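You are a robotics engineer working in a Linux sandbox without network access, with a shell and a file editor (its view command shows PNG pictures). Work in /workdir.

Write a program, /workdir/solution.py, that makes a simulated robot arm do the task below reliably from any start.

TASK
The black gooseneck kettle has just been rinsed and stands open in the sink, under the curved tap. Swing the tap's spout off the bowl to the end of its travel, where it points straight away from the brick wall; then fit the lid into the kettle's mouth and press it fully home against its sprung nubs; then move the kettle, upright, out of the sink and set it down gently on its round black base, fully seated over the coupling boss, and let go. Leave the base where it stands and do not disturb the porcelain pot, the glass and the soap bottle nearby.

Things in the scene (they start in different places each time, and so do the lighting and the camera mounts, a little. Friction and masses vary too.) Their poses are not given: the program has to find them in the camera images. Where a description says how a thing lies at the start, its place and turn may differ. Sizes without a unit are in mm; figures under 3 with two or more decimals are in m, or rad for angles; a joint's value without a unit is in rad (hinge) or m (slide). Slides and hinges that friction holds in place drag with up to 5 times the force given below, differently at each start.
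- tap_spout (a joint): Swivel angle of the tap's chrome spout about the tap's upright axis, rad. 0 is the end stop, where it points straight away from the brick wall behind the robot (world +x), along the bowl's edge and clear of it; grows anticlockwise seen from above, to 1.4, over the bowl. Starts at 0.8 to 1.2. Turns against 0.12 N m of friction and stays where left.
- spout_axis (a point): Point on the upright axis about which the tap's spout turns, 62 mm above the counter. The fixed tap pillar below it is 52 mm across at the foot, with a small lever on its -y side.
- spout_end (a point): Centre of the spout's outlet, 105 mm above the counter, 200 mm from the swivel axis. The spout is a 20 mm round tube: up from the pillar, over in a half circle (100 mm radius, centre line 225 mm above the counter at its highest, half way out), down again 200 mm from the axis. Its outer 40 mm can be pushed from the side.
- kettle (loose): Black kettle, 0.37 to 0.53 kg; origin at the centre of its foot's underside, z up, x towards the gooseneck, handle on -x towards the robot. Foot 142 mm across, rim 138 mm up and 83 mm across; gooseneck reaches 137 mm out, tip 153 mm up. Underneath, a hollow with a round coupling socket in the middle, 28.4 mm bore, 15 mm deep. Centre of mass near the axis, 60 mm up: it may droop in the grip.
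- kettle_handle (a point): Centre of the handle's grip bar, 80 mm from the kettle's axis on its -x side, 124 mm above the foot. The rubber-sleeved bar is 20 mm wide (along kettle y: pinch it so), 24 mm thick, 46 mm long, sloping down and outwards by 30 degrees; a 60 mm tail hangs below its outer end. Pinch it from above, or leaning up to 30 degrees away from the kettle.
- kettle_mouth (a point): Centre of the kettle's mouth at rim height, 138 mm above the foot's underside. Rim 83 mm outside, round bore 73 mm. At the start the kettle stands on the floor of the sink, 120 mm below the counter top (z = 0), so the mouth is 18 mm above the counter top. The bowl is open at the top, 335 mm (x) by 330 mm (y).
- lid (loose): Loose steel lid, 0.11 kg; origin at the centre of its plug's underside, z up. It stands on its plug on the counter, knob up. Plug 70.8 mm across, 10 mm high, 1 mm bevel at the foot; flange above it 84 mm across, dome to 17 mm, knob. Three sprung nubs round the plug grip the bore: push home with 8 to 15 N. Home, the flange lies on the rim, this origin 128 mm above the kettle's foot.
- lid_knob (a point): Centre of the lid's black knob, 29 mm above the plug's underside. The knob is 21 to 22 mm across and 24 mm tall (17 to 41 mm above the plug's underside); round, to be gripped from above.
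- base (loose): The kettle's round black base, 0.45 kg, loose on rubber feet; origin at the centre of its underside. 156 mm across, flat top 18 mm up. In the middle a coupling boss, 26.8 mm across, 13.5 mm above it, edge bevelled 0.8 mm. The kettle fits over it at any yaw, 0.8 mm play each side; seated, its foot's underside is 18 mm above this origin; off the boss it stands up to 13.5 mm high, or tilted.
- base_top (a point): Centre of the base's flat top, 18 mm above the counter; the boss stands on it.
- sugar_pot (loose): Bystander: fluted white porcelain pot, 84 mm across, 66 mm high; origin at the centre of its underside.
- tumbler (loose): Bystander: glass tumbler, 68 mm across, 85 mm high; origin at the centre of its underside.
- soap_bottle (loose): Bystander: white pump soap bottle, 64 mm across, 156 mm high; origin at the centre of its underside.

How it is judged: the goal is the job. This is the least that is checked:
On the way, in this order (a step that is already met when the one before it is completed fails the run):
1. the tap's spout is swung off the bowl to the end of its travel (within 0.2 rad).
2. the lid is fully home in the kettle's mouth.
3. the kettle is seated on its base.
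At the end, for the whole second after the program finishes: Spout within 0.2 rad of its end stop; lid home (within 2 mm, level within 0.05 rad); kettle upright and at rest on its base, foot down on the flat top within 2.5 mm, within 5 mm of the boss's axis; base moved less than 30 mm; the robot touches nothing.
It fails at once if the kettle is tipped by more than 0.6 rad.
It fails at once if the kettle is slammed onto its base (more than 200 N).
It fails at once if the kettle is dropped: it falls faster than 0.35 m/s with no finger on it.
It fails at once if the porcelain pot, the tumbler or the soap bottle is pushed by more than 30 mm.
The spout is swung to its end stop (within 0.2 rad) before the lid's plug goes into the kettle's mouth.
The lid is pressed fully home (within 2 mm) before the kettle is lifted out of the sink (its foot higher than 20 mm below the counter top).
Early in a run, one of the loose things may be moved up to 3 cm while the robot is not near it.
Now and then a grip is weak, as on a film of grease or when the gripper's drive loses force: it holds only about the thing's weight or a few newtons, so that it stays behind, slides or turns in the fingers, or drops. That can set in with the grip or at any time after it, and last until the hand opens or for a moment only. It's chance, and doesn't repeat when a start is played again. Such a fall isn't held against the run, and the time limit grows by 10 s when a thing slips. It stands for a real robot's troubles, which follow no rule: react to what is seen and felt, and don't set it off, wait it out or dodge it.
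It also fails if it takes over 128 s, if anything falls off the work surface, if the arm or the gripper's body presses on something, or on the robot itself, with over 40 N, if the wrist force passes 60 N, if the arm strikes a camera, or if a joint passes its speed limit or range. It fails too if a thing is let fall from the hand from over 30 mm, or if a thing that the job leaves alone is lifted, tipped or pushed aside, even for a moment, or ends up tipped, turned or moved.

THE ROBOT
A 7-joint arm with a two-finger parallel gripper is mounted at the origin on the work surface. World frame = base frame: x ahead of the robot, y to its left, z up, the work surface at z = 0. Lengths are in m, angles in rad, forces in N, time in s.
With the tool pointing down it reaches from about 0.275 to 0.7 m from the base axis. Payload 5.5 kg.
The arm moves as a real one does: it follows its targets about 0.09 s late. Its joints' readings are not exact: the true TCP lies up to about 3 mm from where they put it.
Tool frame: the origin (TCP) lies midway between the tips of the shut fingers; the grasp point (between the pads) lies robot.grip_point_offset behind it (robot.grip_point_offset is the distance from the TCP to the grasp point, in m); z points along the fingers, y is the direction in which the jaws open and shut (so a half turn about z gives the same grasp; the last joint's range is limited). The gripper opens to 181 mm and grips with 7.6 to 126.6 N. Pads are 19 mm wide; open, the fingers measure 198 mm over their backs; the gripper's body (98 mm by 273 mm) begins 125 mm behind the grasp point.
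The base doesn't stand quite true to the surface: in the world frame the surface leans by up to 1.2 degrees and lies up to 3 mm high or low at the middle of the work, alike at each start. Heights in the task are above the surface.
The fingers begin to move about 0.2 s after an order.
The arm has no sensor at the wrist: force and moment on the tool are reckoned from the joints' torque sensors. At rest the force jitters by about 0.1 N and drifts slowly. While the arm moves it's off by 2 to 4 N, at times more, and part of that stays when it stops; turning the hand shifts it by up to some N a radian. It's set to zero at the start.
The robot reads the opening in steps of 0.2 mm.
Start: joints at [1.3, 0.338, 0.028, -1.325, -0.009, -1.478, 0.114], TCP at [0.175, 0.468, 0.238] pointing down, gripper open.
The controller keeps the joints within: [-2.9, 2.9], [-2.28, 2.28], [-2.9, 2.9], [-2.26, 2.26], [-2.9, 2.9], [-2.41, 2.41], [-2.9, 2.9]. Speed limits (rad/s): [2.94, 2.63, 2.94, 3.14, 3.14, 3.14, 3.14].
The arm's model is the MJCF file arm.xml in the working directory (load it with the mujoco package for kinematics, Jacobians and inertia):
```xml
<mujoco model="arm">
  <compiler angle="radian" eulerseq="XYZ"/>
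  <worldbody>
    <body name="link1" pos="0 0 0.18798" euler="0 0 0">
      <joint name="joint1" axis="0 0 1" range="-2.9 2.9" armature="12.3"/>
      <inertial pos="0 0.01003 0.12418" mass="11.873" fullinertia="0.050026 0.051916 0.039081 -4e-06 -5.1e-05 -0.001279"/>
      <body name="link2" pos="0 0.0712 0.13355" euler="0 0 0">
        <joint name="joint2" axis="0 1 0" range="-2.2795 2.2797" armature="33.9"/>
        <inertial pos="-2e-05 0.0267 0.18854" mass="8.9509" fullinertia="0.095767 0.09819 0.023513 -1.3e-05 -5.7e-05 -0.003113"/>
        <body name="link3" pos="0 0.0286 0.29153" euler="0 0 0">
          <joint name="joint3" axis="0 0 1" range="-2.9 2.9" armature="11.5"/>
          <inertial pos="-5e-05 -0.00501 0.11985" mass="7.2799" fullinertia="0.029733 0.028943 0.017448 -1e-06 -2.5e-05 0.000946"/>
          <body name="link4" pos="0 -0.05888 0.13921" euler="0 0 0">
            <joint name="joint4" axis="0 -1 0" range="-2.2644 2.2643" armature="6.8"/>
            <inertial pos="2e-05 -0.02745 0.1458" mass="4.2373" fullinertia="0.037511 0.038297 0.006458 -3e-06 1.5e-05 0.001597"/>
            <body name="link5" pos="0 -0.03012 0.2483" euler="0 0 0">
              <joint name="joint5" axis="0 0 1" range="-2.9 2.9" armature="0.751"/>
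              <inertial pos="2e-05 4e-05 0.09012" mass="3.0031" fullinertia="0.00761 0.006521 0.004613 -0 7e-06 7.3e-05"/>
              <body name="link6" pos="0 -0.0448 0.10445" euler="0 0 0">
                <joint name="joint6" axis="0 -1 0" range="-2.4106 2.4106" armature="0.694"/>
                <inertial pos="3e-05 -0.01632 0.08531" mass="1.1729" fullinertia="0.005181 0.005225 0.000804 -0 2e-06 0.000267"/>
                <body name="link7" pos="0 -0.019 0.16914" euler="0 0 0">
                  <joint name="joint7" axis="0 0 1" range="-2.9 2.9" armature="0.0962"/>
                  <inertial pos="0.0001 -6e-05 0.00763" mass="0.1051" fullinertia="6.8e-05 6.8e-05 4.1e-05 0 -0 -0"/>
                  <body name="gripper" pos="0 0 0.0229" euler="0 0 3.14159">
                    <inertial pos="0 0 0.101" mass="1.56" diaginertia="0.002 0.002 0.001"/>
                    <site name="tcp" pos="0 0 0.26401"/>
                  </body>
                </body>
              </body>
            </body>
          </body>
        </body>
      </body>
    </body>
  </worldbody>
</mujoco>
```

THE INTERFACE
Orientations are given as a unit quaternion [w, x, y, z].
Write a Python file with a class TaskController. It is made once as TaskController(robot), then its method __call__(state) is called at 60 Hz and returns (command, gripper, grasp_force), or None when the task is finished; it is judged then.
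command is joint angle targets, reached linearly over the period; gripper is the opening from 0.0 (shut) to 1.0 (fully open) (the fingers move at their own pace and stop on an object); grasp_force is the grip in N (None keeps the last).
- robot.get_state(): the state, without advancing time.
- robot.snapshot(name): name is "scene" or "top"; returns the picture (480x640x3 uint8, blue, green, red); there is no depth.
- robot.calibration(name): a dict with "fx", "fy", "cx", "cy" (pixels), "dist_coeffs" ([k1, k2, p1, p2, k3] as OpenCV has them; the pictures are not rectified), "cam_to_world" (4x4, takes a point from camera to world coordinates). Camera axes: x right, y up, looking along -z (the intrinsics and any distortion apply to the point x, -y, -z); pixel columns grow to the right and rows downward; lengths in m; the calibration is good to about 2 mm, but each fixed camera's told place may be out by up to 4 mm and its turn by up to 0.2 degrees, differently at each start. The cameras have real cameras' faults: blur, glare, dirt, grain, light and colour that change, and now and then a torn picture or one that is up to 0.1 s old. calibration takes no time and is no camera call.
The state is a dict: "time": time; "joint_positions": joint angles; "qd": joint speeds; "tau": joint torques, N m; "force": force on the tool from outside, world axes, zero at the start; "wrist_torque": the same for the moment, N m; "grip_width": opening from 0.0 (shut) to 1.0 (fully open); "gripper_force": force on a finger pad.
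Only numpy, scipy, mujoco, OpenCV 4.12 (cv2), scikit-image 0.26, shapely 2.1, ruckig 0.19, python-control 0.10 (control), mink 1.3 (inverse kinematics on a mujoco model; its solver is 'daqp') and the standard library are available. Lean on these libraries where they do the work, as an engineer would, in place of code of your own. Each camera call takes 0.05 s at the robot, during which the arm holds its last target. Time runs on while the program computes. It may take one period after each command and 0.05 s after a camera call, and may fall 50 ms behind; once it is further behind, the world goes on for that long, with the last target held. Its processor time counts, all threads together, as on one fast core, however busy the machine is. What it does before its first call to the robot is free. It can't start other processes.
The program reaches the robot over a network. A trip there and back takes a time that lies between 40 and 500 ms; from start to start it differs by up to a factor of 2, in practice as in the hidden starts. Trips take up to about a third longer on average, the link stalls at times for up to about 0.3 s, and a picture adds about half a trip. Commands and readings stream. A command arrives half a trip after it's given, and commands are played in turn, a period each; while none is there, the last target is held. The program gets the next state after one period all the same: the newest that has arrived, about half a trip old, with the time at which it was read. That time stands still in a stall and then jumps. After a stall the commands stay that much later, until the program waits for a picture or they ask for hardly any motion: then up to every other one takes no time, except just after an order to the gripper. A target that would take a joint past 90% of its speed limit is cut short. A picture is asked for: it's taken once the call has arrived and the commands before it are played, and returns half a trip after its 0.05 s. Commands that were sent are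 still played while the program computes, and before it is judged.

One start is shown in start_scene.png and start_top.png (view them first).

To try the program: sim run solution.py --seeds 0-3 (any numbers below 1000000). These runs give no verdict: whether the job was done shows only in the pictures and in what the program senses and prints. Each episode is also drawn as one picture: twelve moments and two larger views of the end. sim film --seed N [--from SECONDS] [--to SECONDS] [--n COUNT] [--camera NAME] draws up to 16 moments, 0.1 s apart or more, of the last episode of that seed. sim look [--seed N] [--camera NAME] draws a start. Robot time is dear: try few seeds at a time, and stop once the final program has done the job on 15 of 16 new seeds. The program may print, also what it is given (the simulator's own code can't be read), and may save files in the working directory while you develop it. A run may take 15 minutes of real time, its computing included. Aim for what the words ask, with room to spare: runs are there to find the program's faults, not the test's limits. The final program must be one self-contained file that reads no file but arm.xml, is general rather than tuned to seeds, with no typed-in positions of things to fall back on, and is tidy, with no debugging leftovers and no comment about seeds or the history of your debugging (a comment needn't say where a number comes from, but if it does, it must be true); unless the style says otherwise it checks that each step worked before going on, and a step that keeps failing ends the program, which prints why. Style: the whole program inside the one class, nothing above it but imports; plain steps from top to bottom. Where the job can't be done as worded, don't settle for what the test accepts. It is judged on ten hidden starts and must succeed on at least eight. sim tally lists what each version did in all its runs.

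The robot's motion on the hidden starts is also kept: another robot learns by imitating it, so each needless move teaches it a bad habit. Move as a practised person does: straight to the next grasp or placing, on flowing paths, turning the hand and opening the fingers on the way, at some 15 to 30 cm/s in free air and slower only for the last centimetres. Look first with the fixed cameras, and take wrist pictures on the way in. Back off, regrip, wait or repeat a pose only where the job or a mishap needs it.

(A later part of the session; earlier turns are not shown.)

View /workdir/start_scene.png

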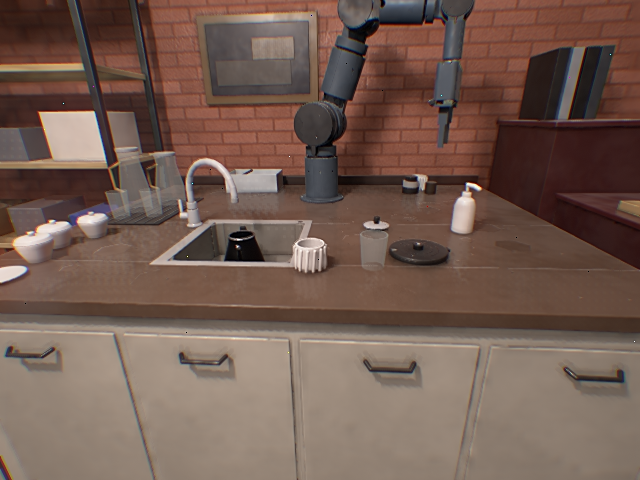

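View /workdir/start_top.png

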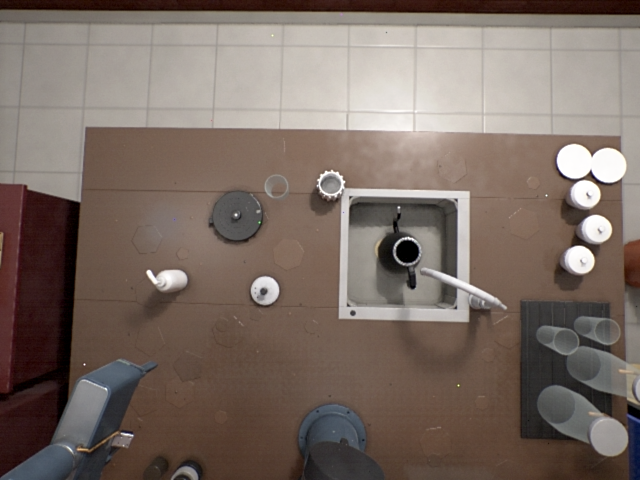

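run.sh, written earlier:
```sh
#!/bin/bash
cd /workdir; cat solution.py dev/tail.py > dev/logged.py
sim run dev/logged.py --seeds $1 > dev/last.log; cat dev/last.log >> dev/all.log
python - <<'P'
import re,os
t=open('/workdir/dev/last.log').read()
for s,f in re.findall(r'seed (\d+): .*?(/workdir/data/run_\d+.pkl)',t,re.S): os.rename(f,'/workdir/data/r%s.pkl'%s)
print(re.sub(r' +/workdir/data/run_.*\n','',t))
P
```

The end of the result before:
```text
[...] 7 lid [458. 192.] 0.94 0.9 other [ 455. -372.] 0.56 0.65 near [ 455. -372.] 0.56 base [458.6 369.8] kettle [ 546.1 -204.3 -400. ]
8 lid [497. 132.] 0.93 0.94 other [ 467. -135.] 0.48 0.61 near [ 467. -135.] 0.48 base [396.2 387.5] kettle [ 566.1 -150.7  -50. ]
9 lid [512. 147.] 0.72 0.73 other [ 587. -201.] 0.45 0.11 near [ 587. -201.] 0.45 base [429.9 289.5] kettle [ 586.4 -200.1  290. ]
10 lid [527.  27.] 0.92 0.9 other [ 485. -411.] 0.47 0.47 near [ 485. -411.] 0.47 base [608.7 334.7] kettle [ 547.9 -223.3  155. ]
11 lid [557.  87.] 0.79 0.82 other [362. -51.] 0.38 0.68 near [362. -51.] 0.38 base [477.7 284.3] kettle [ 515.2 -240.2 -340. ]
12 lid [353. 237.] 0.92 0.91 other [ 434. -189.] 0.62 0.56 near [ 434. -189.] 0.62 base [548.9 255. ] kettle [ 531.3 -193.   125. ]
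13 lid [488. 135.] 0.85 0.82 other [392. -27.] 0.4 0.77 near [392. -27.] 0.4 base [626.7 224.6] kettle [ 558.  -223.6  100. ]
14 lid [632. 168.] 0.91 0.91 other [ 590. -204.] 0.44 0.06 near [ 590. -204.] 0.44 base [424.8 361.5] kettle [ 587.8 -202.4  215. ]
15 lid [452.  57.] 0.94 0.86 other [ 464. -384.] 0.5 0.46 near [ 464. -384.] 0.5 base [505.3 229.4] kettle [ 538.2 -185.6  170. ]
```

```bash
cd /workdir && sim run solution.py --seeds 100-103
```

```text
seed 100: ran (38.5 s, 0.33 s of it while the program computed)
  peaks (forces smoothed over 0.04 s; joint_speed as a share of its limit): {'wrist_N': 40.44, 'joint_speed': 0.65}
  printed:
    Done: spout at its stop, lid home, kettle seated
seed 101: ran (43.83 s, 0.42 s of it while the program computed)
  peaks (forces smoothed over 0.04 s; joint_speed as a share of its limit): {'wrist_N': 31.76, 'joint_speed': 0.66}
  printed:
    Again: the grip on the handle went weak
    Done: spout at its stop, lid home, kettle seated
seed 102: ran (36.18 s, 0.33 s of it while the program computed)
  peaks (forces smoothed over 0.04 s; joint_speed as a share of its limit): {'wrist_N': 36.36, 'joint_speed': 0.67}
  printed:
    Done: spout at its stop, lid home, kettle seated
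seed 103: ran (35.55 s, 0.37 s of it while the program computed)
  peaks (forces smoothed over 0.04 s; joint_speed as a share of its limit): {'wrist_N': 34.63, 'joint_speed': 0.55}
  printed:
    Done: spout at its stop, lid home, kettle seated
seed 100 drawn, picture: /workdir/pics/film_55_100.png
seed 101 drawn, picture: /workdir/pics/film_55_101.png
seed 102 drawn, picture: /workdir/pics/film_55_102.png
seed 103 drawn, picture: /workdir/pics/film_55_103.png
4 run
```

View /workdir/pics/film_55_100.png

View /workdir/pics/film_55_101.png

View /workdir/pics/film_55_102.png

View /workdir/pics/film_55_103.png

```bash
cd /workdir && sim tally | tail -3
```

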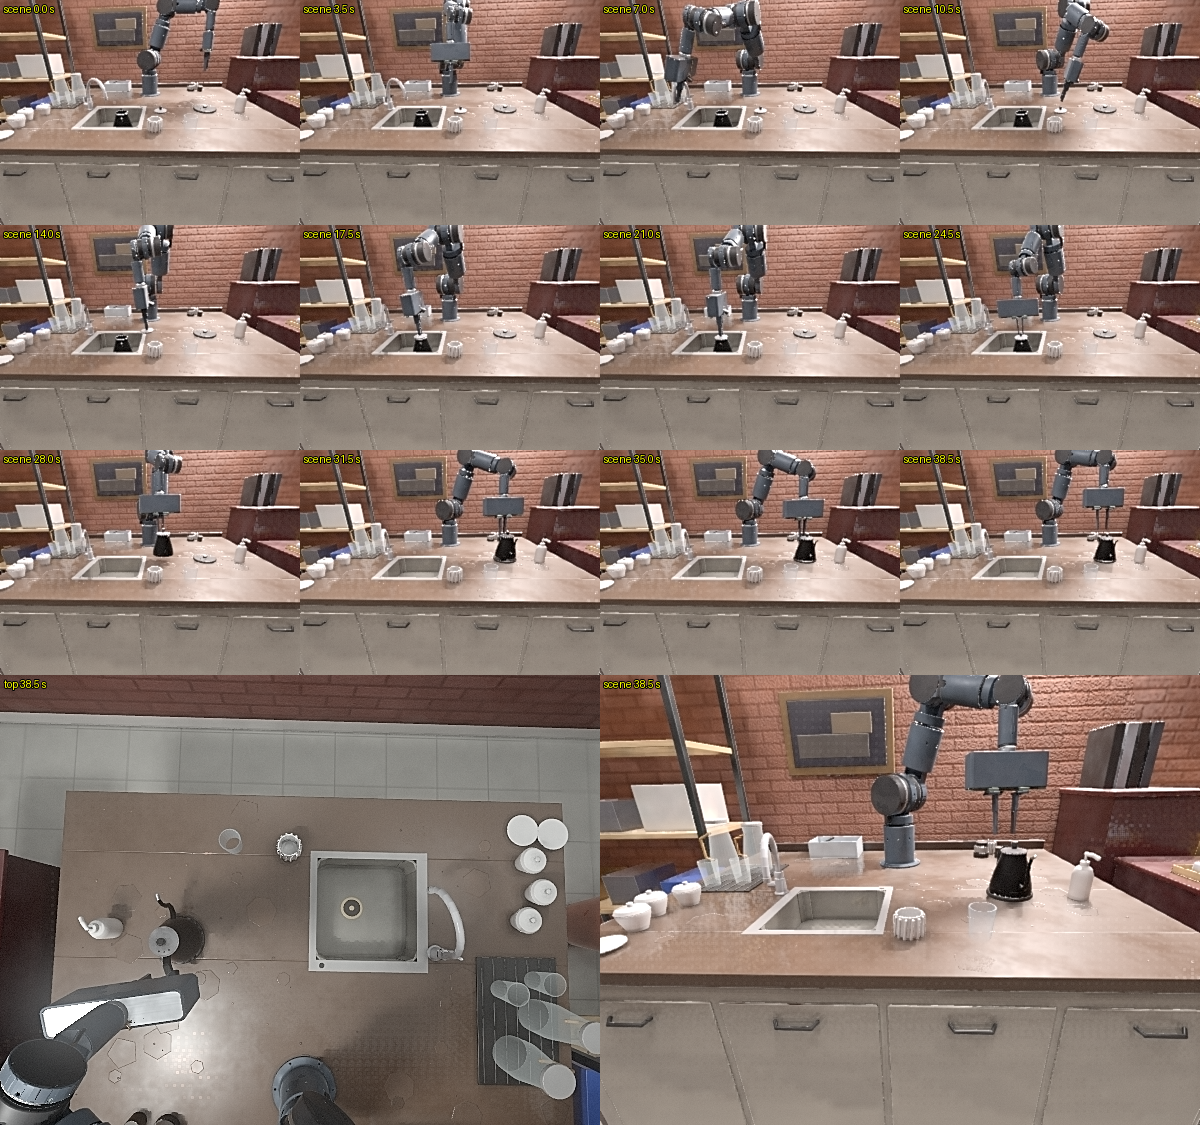

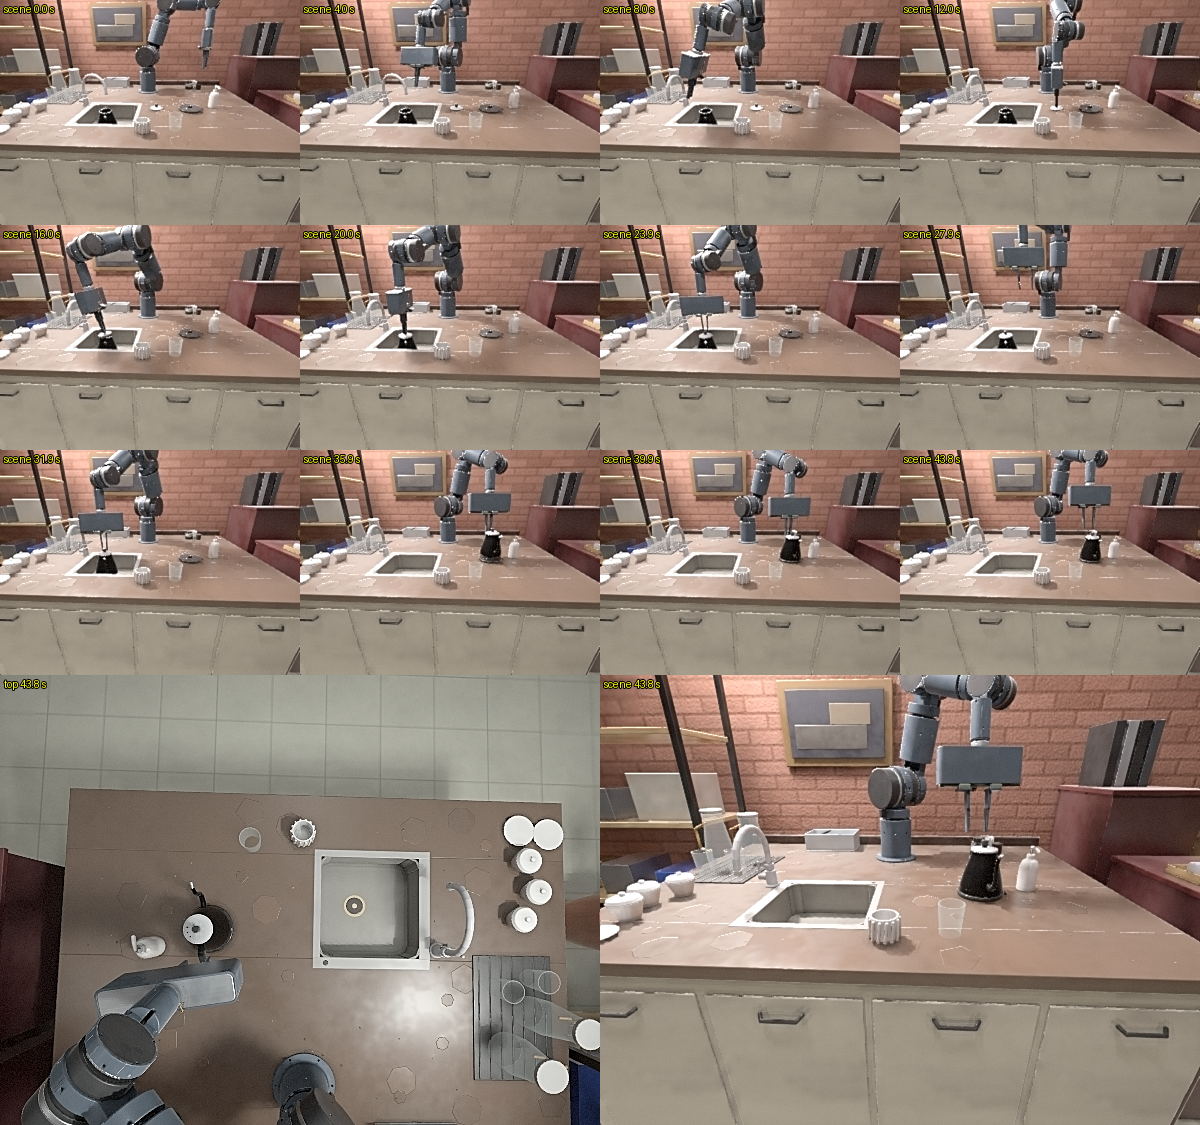

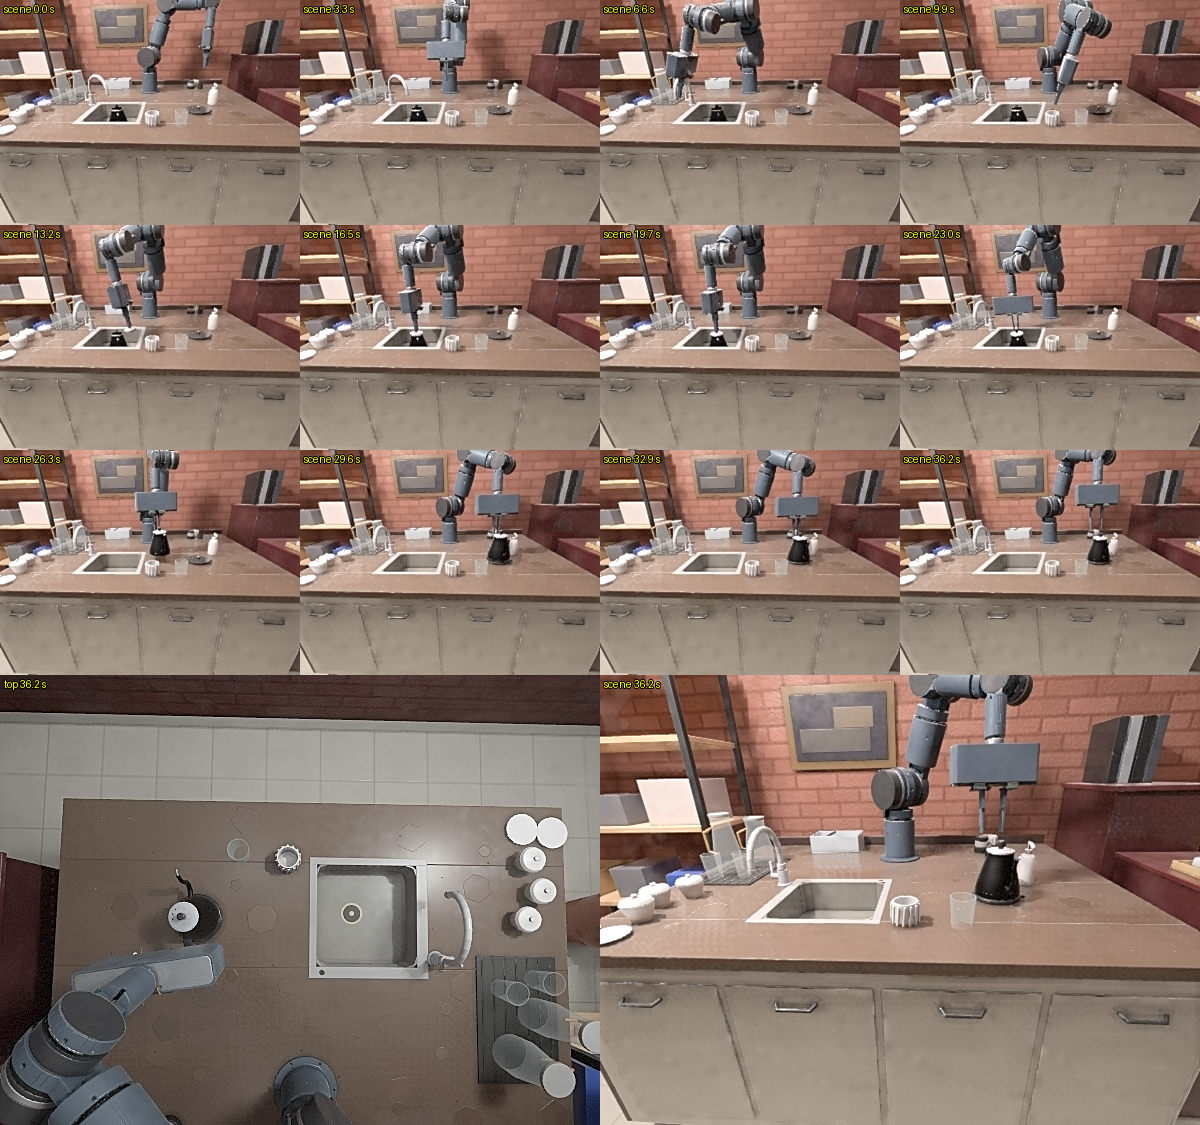

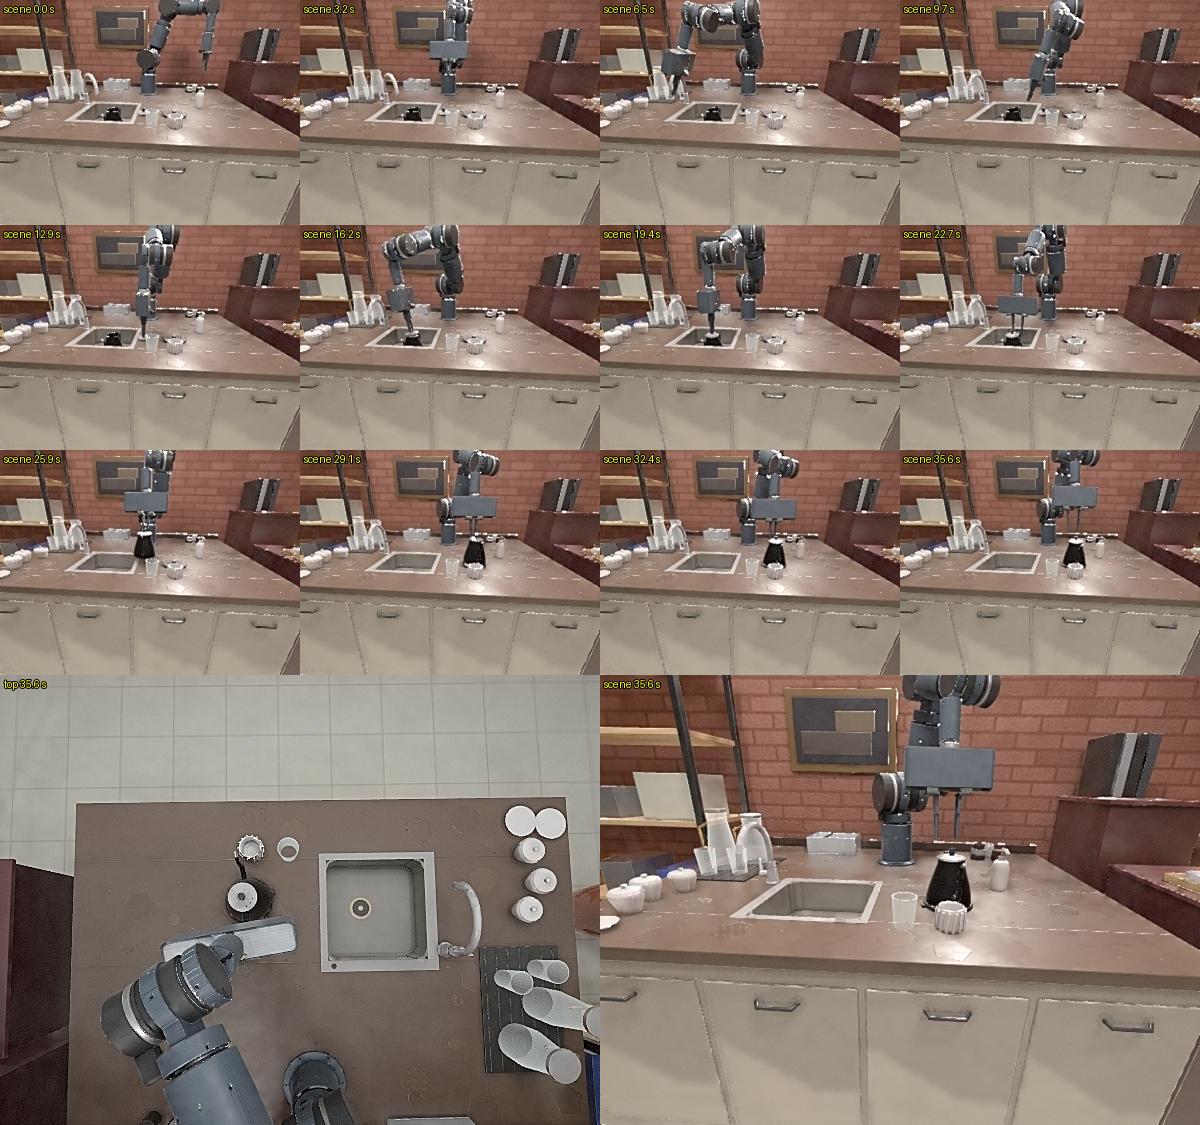

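```text
version 15, dev/logged.py: 4 runs, on seeds 9,12,14-15; peak wrist force 41 N, highest fall 0 mm, largest shift of a thing to be left alone 0 mm
version 16, dev/logged.py: 1 runs, on seeds 3; peak wrist force 35 N, highest fall 0 mm, largest shift of a thing to be left alone 0 mm
version 17, solution.py as it stands: 4 runs, on seeds 100-103; peak wrist force 40 N, highest fall 0 mm, largest shift of a thing to be left alone 0 mm
```

```bash
cd /workdir && python - <<'E'
import cv2,numpy as np
t=[];u=[]
for s in range(100,104):
    i=cv2.imread(f'pics/film_55_{s}.png')
    t.append(cv2.resize(i[865:985,400:500],None,fx=4,fy=4,interpolation=cv2.INTER_CUBIC))
    u.append(cv2.resize(i[805:925,720:820],None,fx=4,fy=4,interpolation=cv2.INTER_CUBIC))
cv2.imwrite('pics/a.png',np.vstack([np.hstack(t),np.hstack(u)]))
E
sim film --seed 100 --from 5 --to 10 --n 16 --camera top
```

View /workdir/pics/a.png

```text
picture: /workdir/pics/part_4_100.png
```

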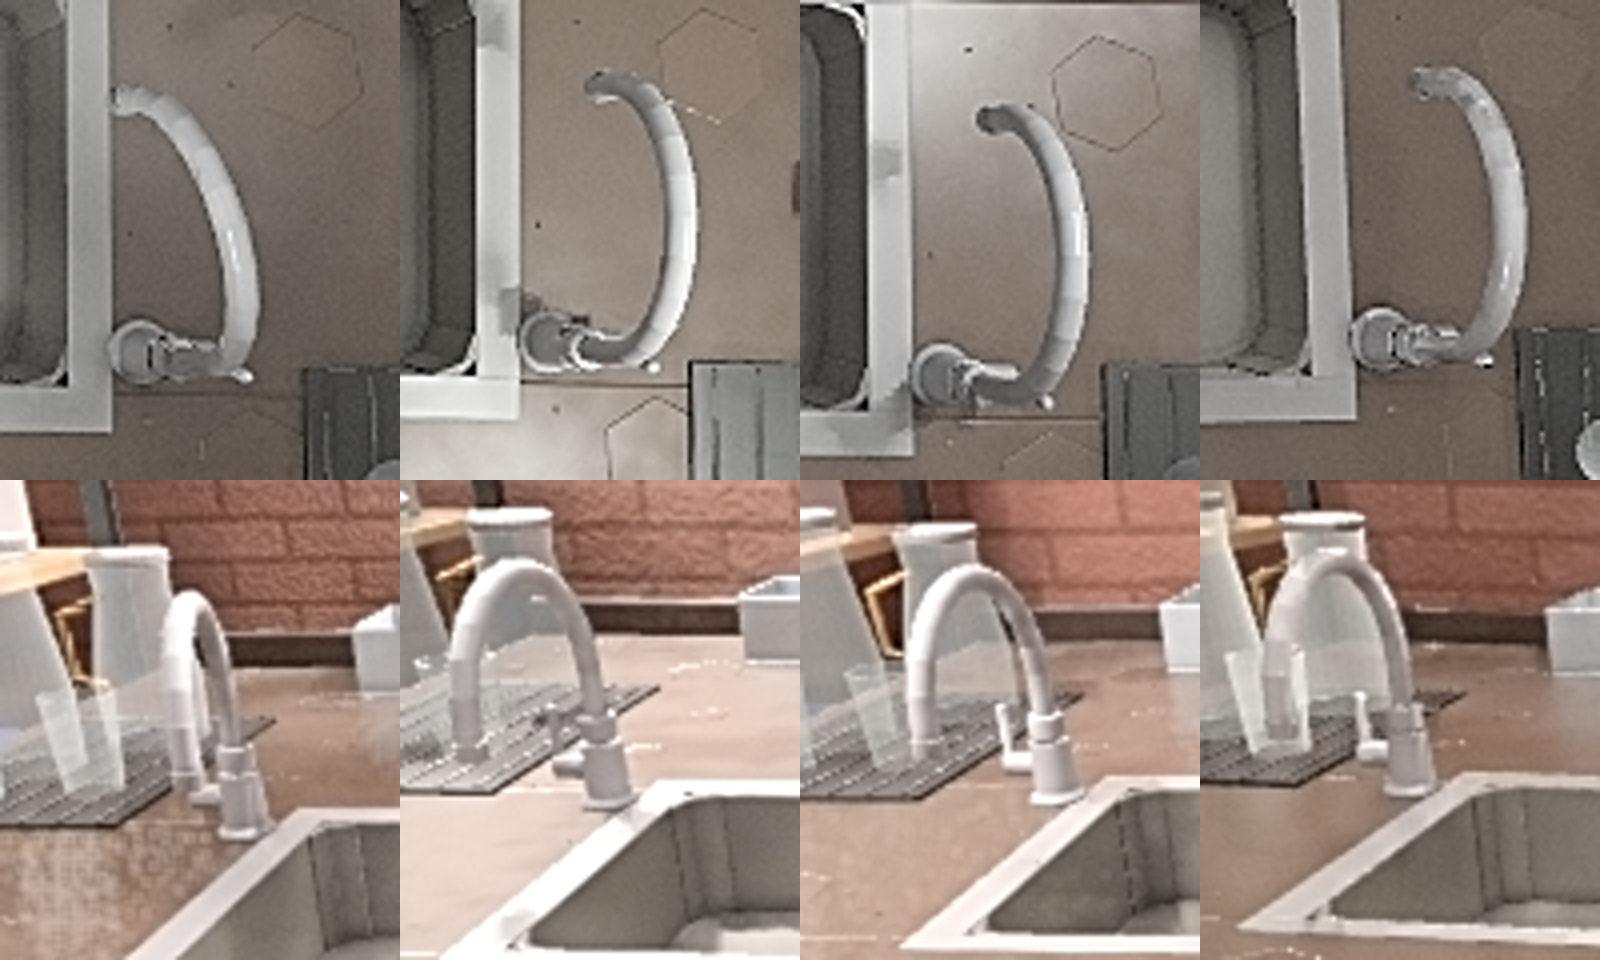

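View /workdir/pics/part_4_100.png

```bash
cd /workdir && cat dev/run.sh dev/plot.py; cat dev/log*.py | tail -70; sim film --seed 100 --from 9 --to 30 --n 16 --camera top
```

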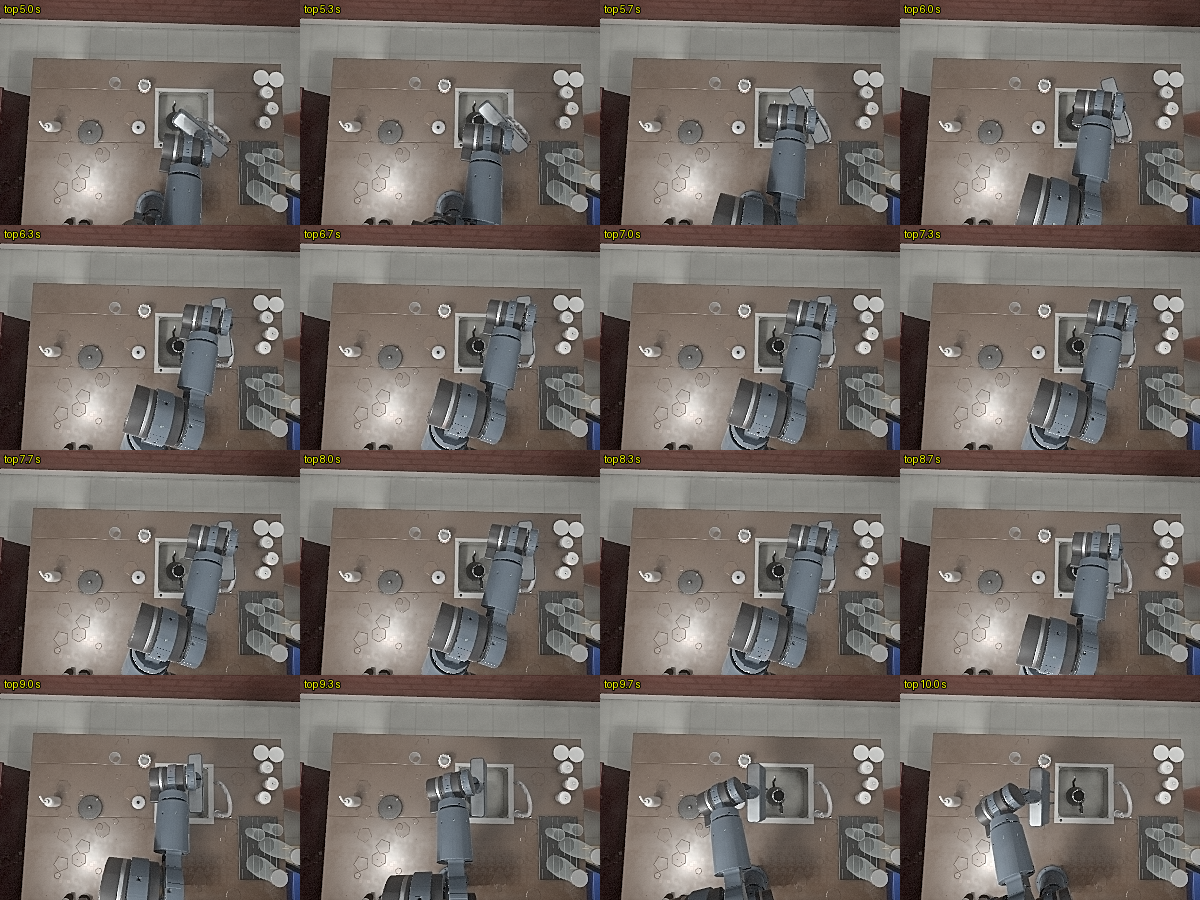

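```text
#!/bin/bash
cd /workdir; cat solution.py dev/tail.py $2 > dev/logged.py
sim run dev/logged.py --seeds $1 > dev/last.log; cat dev/last.log >> dev/all.log
python - <<'P'
import re,os
t=open('/workdir/dev/last.log').read()
for s,f in re.findall(r'seed (\d+): .*?(/workdir/data/run_\d+.pkl)',t,re.S): os.rename(f,'/workdir/data/r%s.pkl'%s)
print(re.sub(r' +/workdir/data/run_.*\n','',t))
P
from off import *
import matplotlib; matplotlib.use('Agg'); import matplotlib.pyplot as P
o=rd(sys.argv[1]); L=[e for e in o if e[0]=='s']
t=np.array([e[1]['time'] for e in L]); k=(t>=float(sys.argv[2]))&(t<=float(sys.argv[3])) if len(sys.argv)>2 else t>-1
L=[e for e,x in zip(L,k) if x];t=t[k]
g=lambda n:np.array([e[1][n] for e in L]); c=np.array([e[2] for e in L]);m=np.array([e[3] for e in L])
f,a=P.subplots(6,1,figsize=(16,13),sharex=True)
a[0].plot(t,g('force'));a[1].plot(t,g('wrist_torque'));a[2].plot(t,c[:,2]*1e3,t,m[:,2]*1e3);a[3].plot(t,(m-c[:,:3])*1e3);a[3].set_ylim(-2,2)
a[4].plot(t,g('grip_width')*181);a[4].set_ylim(0,60);a[5].plot(t,g('gripper_force'))
for x in a:x.grid()
P.tight_layout();P.savefig('pics/a.png',dpi=90)
        A curve is (camera, channel, kind of edge, function from the parameters to points).
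        Each round looks for the edge up to its reach, in pixels, to either side.
        """
        def misses(p):
            return np.concatenate([weight * np.sum((self.project(name, shape(p)) - found) * normal, 1)
                                   for name, shape, found, normal, weight in edges])

        guess = np.array(guess, float)
        for reach in reaches:
            edges = []
            offsets = np.arange(-reach, reach + 0.01, 0.125)
            for name, channel, kind, shape in curves:
                pixels = self.project(name, shape(guess))
                normal = self.normals(pixels)
                tube = 3.8 if name == "top" else 2.9
                taps = {"bright": [(-0.5, 1), (0.5, -1)], "dark": [(-0.5, -1), (0.5, 1)],
                        "ridge": [(-1.8, -0.5), (0, 1), (1.8, -0.5)],
                        "tube": [(-tube - 0.5, -1), (-tube + 0.5, 1), (tube - 0.5, 1), (tube + 0.5, -1)]}[kind]
                image = self.pictures[name][channel]
                response = sum(gain * self.sample(image, pixels[:, None] + normal[:, None] * (offsets + d)[:, None])
                               for d, gain in taps)
                response = gaussian_filter1d(response, 0.7, axis=0)
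                best, strength = response.argmax(1), response.max(1)
                weight = np.sqrt(np.clip(strength / max(np.percentile(strength, 75), 1.0), 0, 1))
                weight *= (best > 0) & (best < len(offsets) - 1)
                edges.append((name, shape, pixels + normal * offsets[best, None], normal, weight))
            result = least_squares(misses, guess, loss="cauchy", f_scale=0.3, x_scale=1e-3, max_nfev=15)
            guess = result.x
        weights = np.concatenate([edge[4] for edge in edges])
        return guess, np.mean((abs(result.fun) < 0.45 * weights) & (weights > 0.4))


import pickle as _pk, time as _tm, sys as _sys
_Base = TaskController
class _Rob:
    def __init__(s,r,c): s.r=r; s.c=c
    def __getattr__(s,n): return getattr(s.r,n)
    def snapshot(s,n):
        p=s.r.snapshot(n); _pk.dump(('pic',n,p,s.r.get_state(),s.c.pose.copy()),s.c.fh); return p
class TaskController(_Base):
    def __init__(self, robot):
        self.file='/workdir/data/run_%d.pkl'%_tm.time_ns(); print(self.file)
        self.fh=open(self.file,'wb'); self.q=[]
        super().__init__(_Rob(robot,self))
        _pk.dump(('cal',self.cameras),self.fh)
    def note(self,*a):
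        f=lambda v: v if isinstance(v,str) else str(v) if isinstance(v,(bool,np.bool_,type(None))) else np.array2string(np.round(np.array(v,float)*1000,1),suppress_small=True)
        print('%.1f'%self.state['time'],*[f(v) for v in a],' '.join(self.q)); self.q=[]
    def search(self,*a,**k):
        r=super().search(*a,**k); self.q.append('s%.2f'%r[1]); return r
    def fit(self,*a,**k):
        r=super().fit(*a,**k); self.q.append('q%.2f'%r[1]+('(dz%.1f)'%(1e3*(r[0][1]-a[1][1])) if a[0][0][0]=='scene' else '')); return r
    def sight(self,f):
        r=super().sight(f); self.note(_sys._getframe(1).f_code.co_name,f.__name__,*(r if isinstance(r,tuple) else [r])); return r
    def find_lid(self,h,*w):
        r=super().find_lid(h,*w)
        if _sys._getframe(1).f_code.co_name=='kettle_is_seated': self.note('END',r[0]-self.base)
        return r
    def release(self):
        self.note('release',self.tcp(),'load %.1f'%self.load()); yield from super().release()
    def __call__(self,s):
        r=super().__call__(s)
        _pk.dump(('s',s,self.pose.copy(),self.tcp(),self.opening,self.squeeze,self.held),self.fh); self.fh.flush()
        return r


_Log = TaskController
class TaskController(_Log):
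    def survey(self):
        super().survey(); self.lid=self.lid+[.015,-.027]
picture: /workdir/pics/part_5_100.png
```

View /workdir/pics/part_5_100.png

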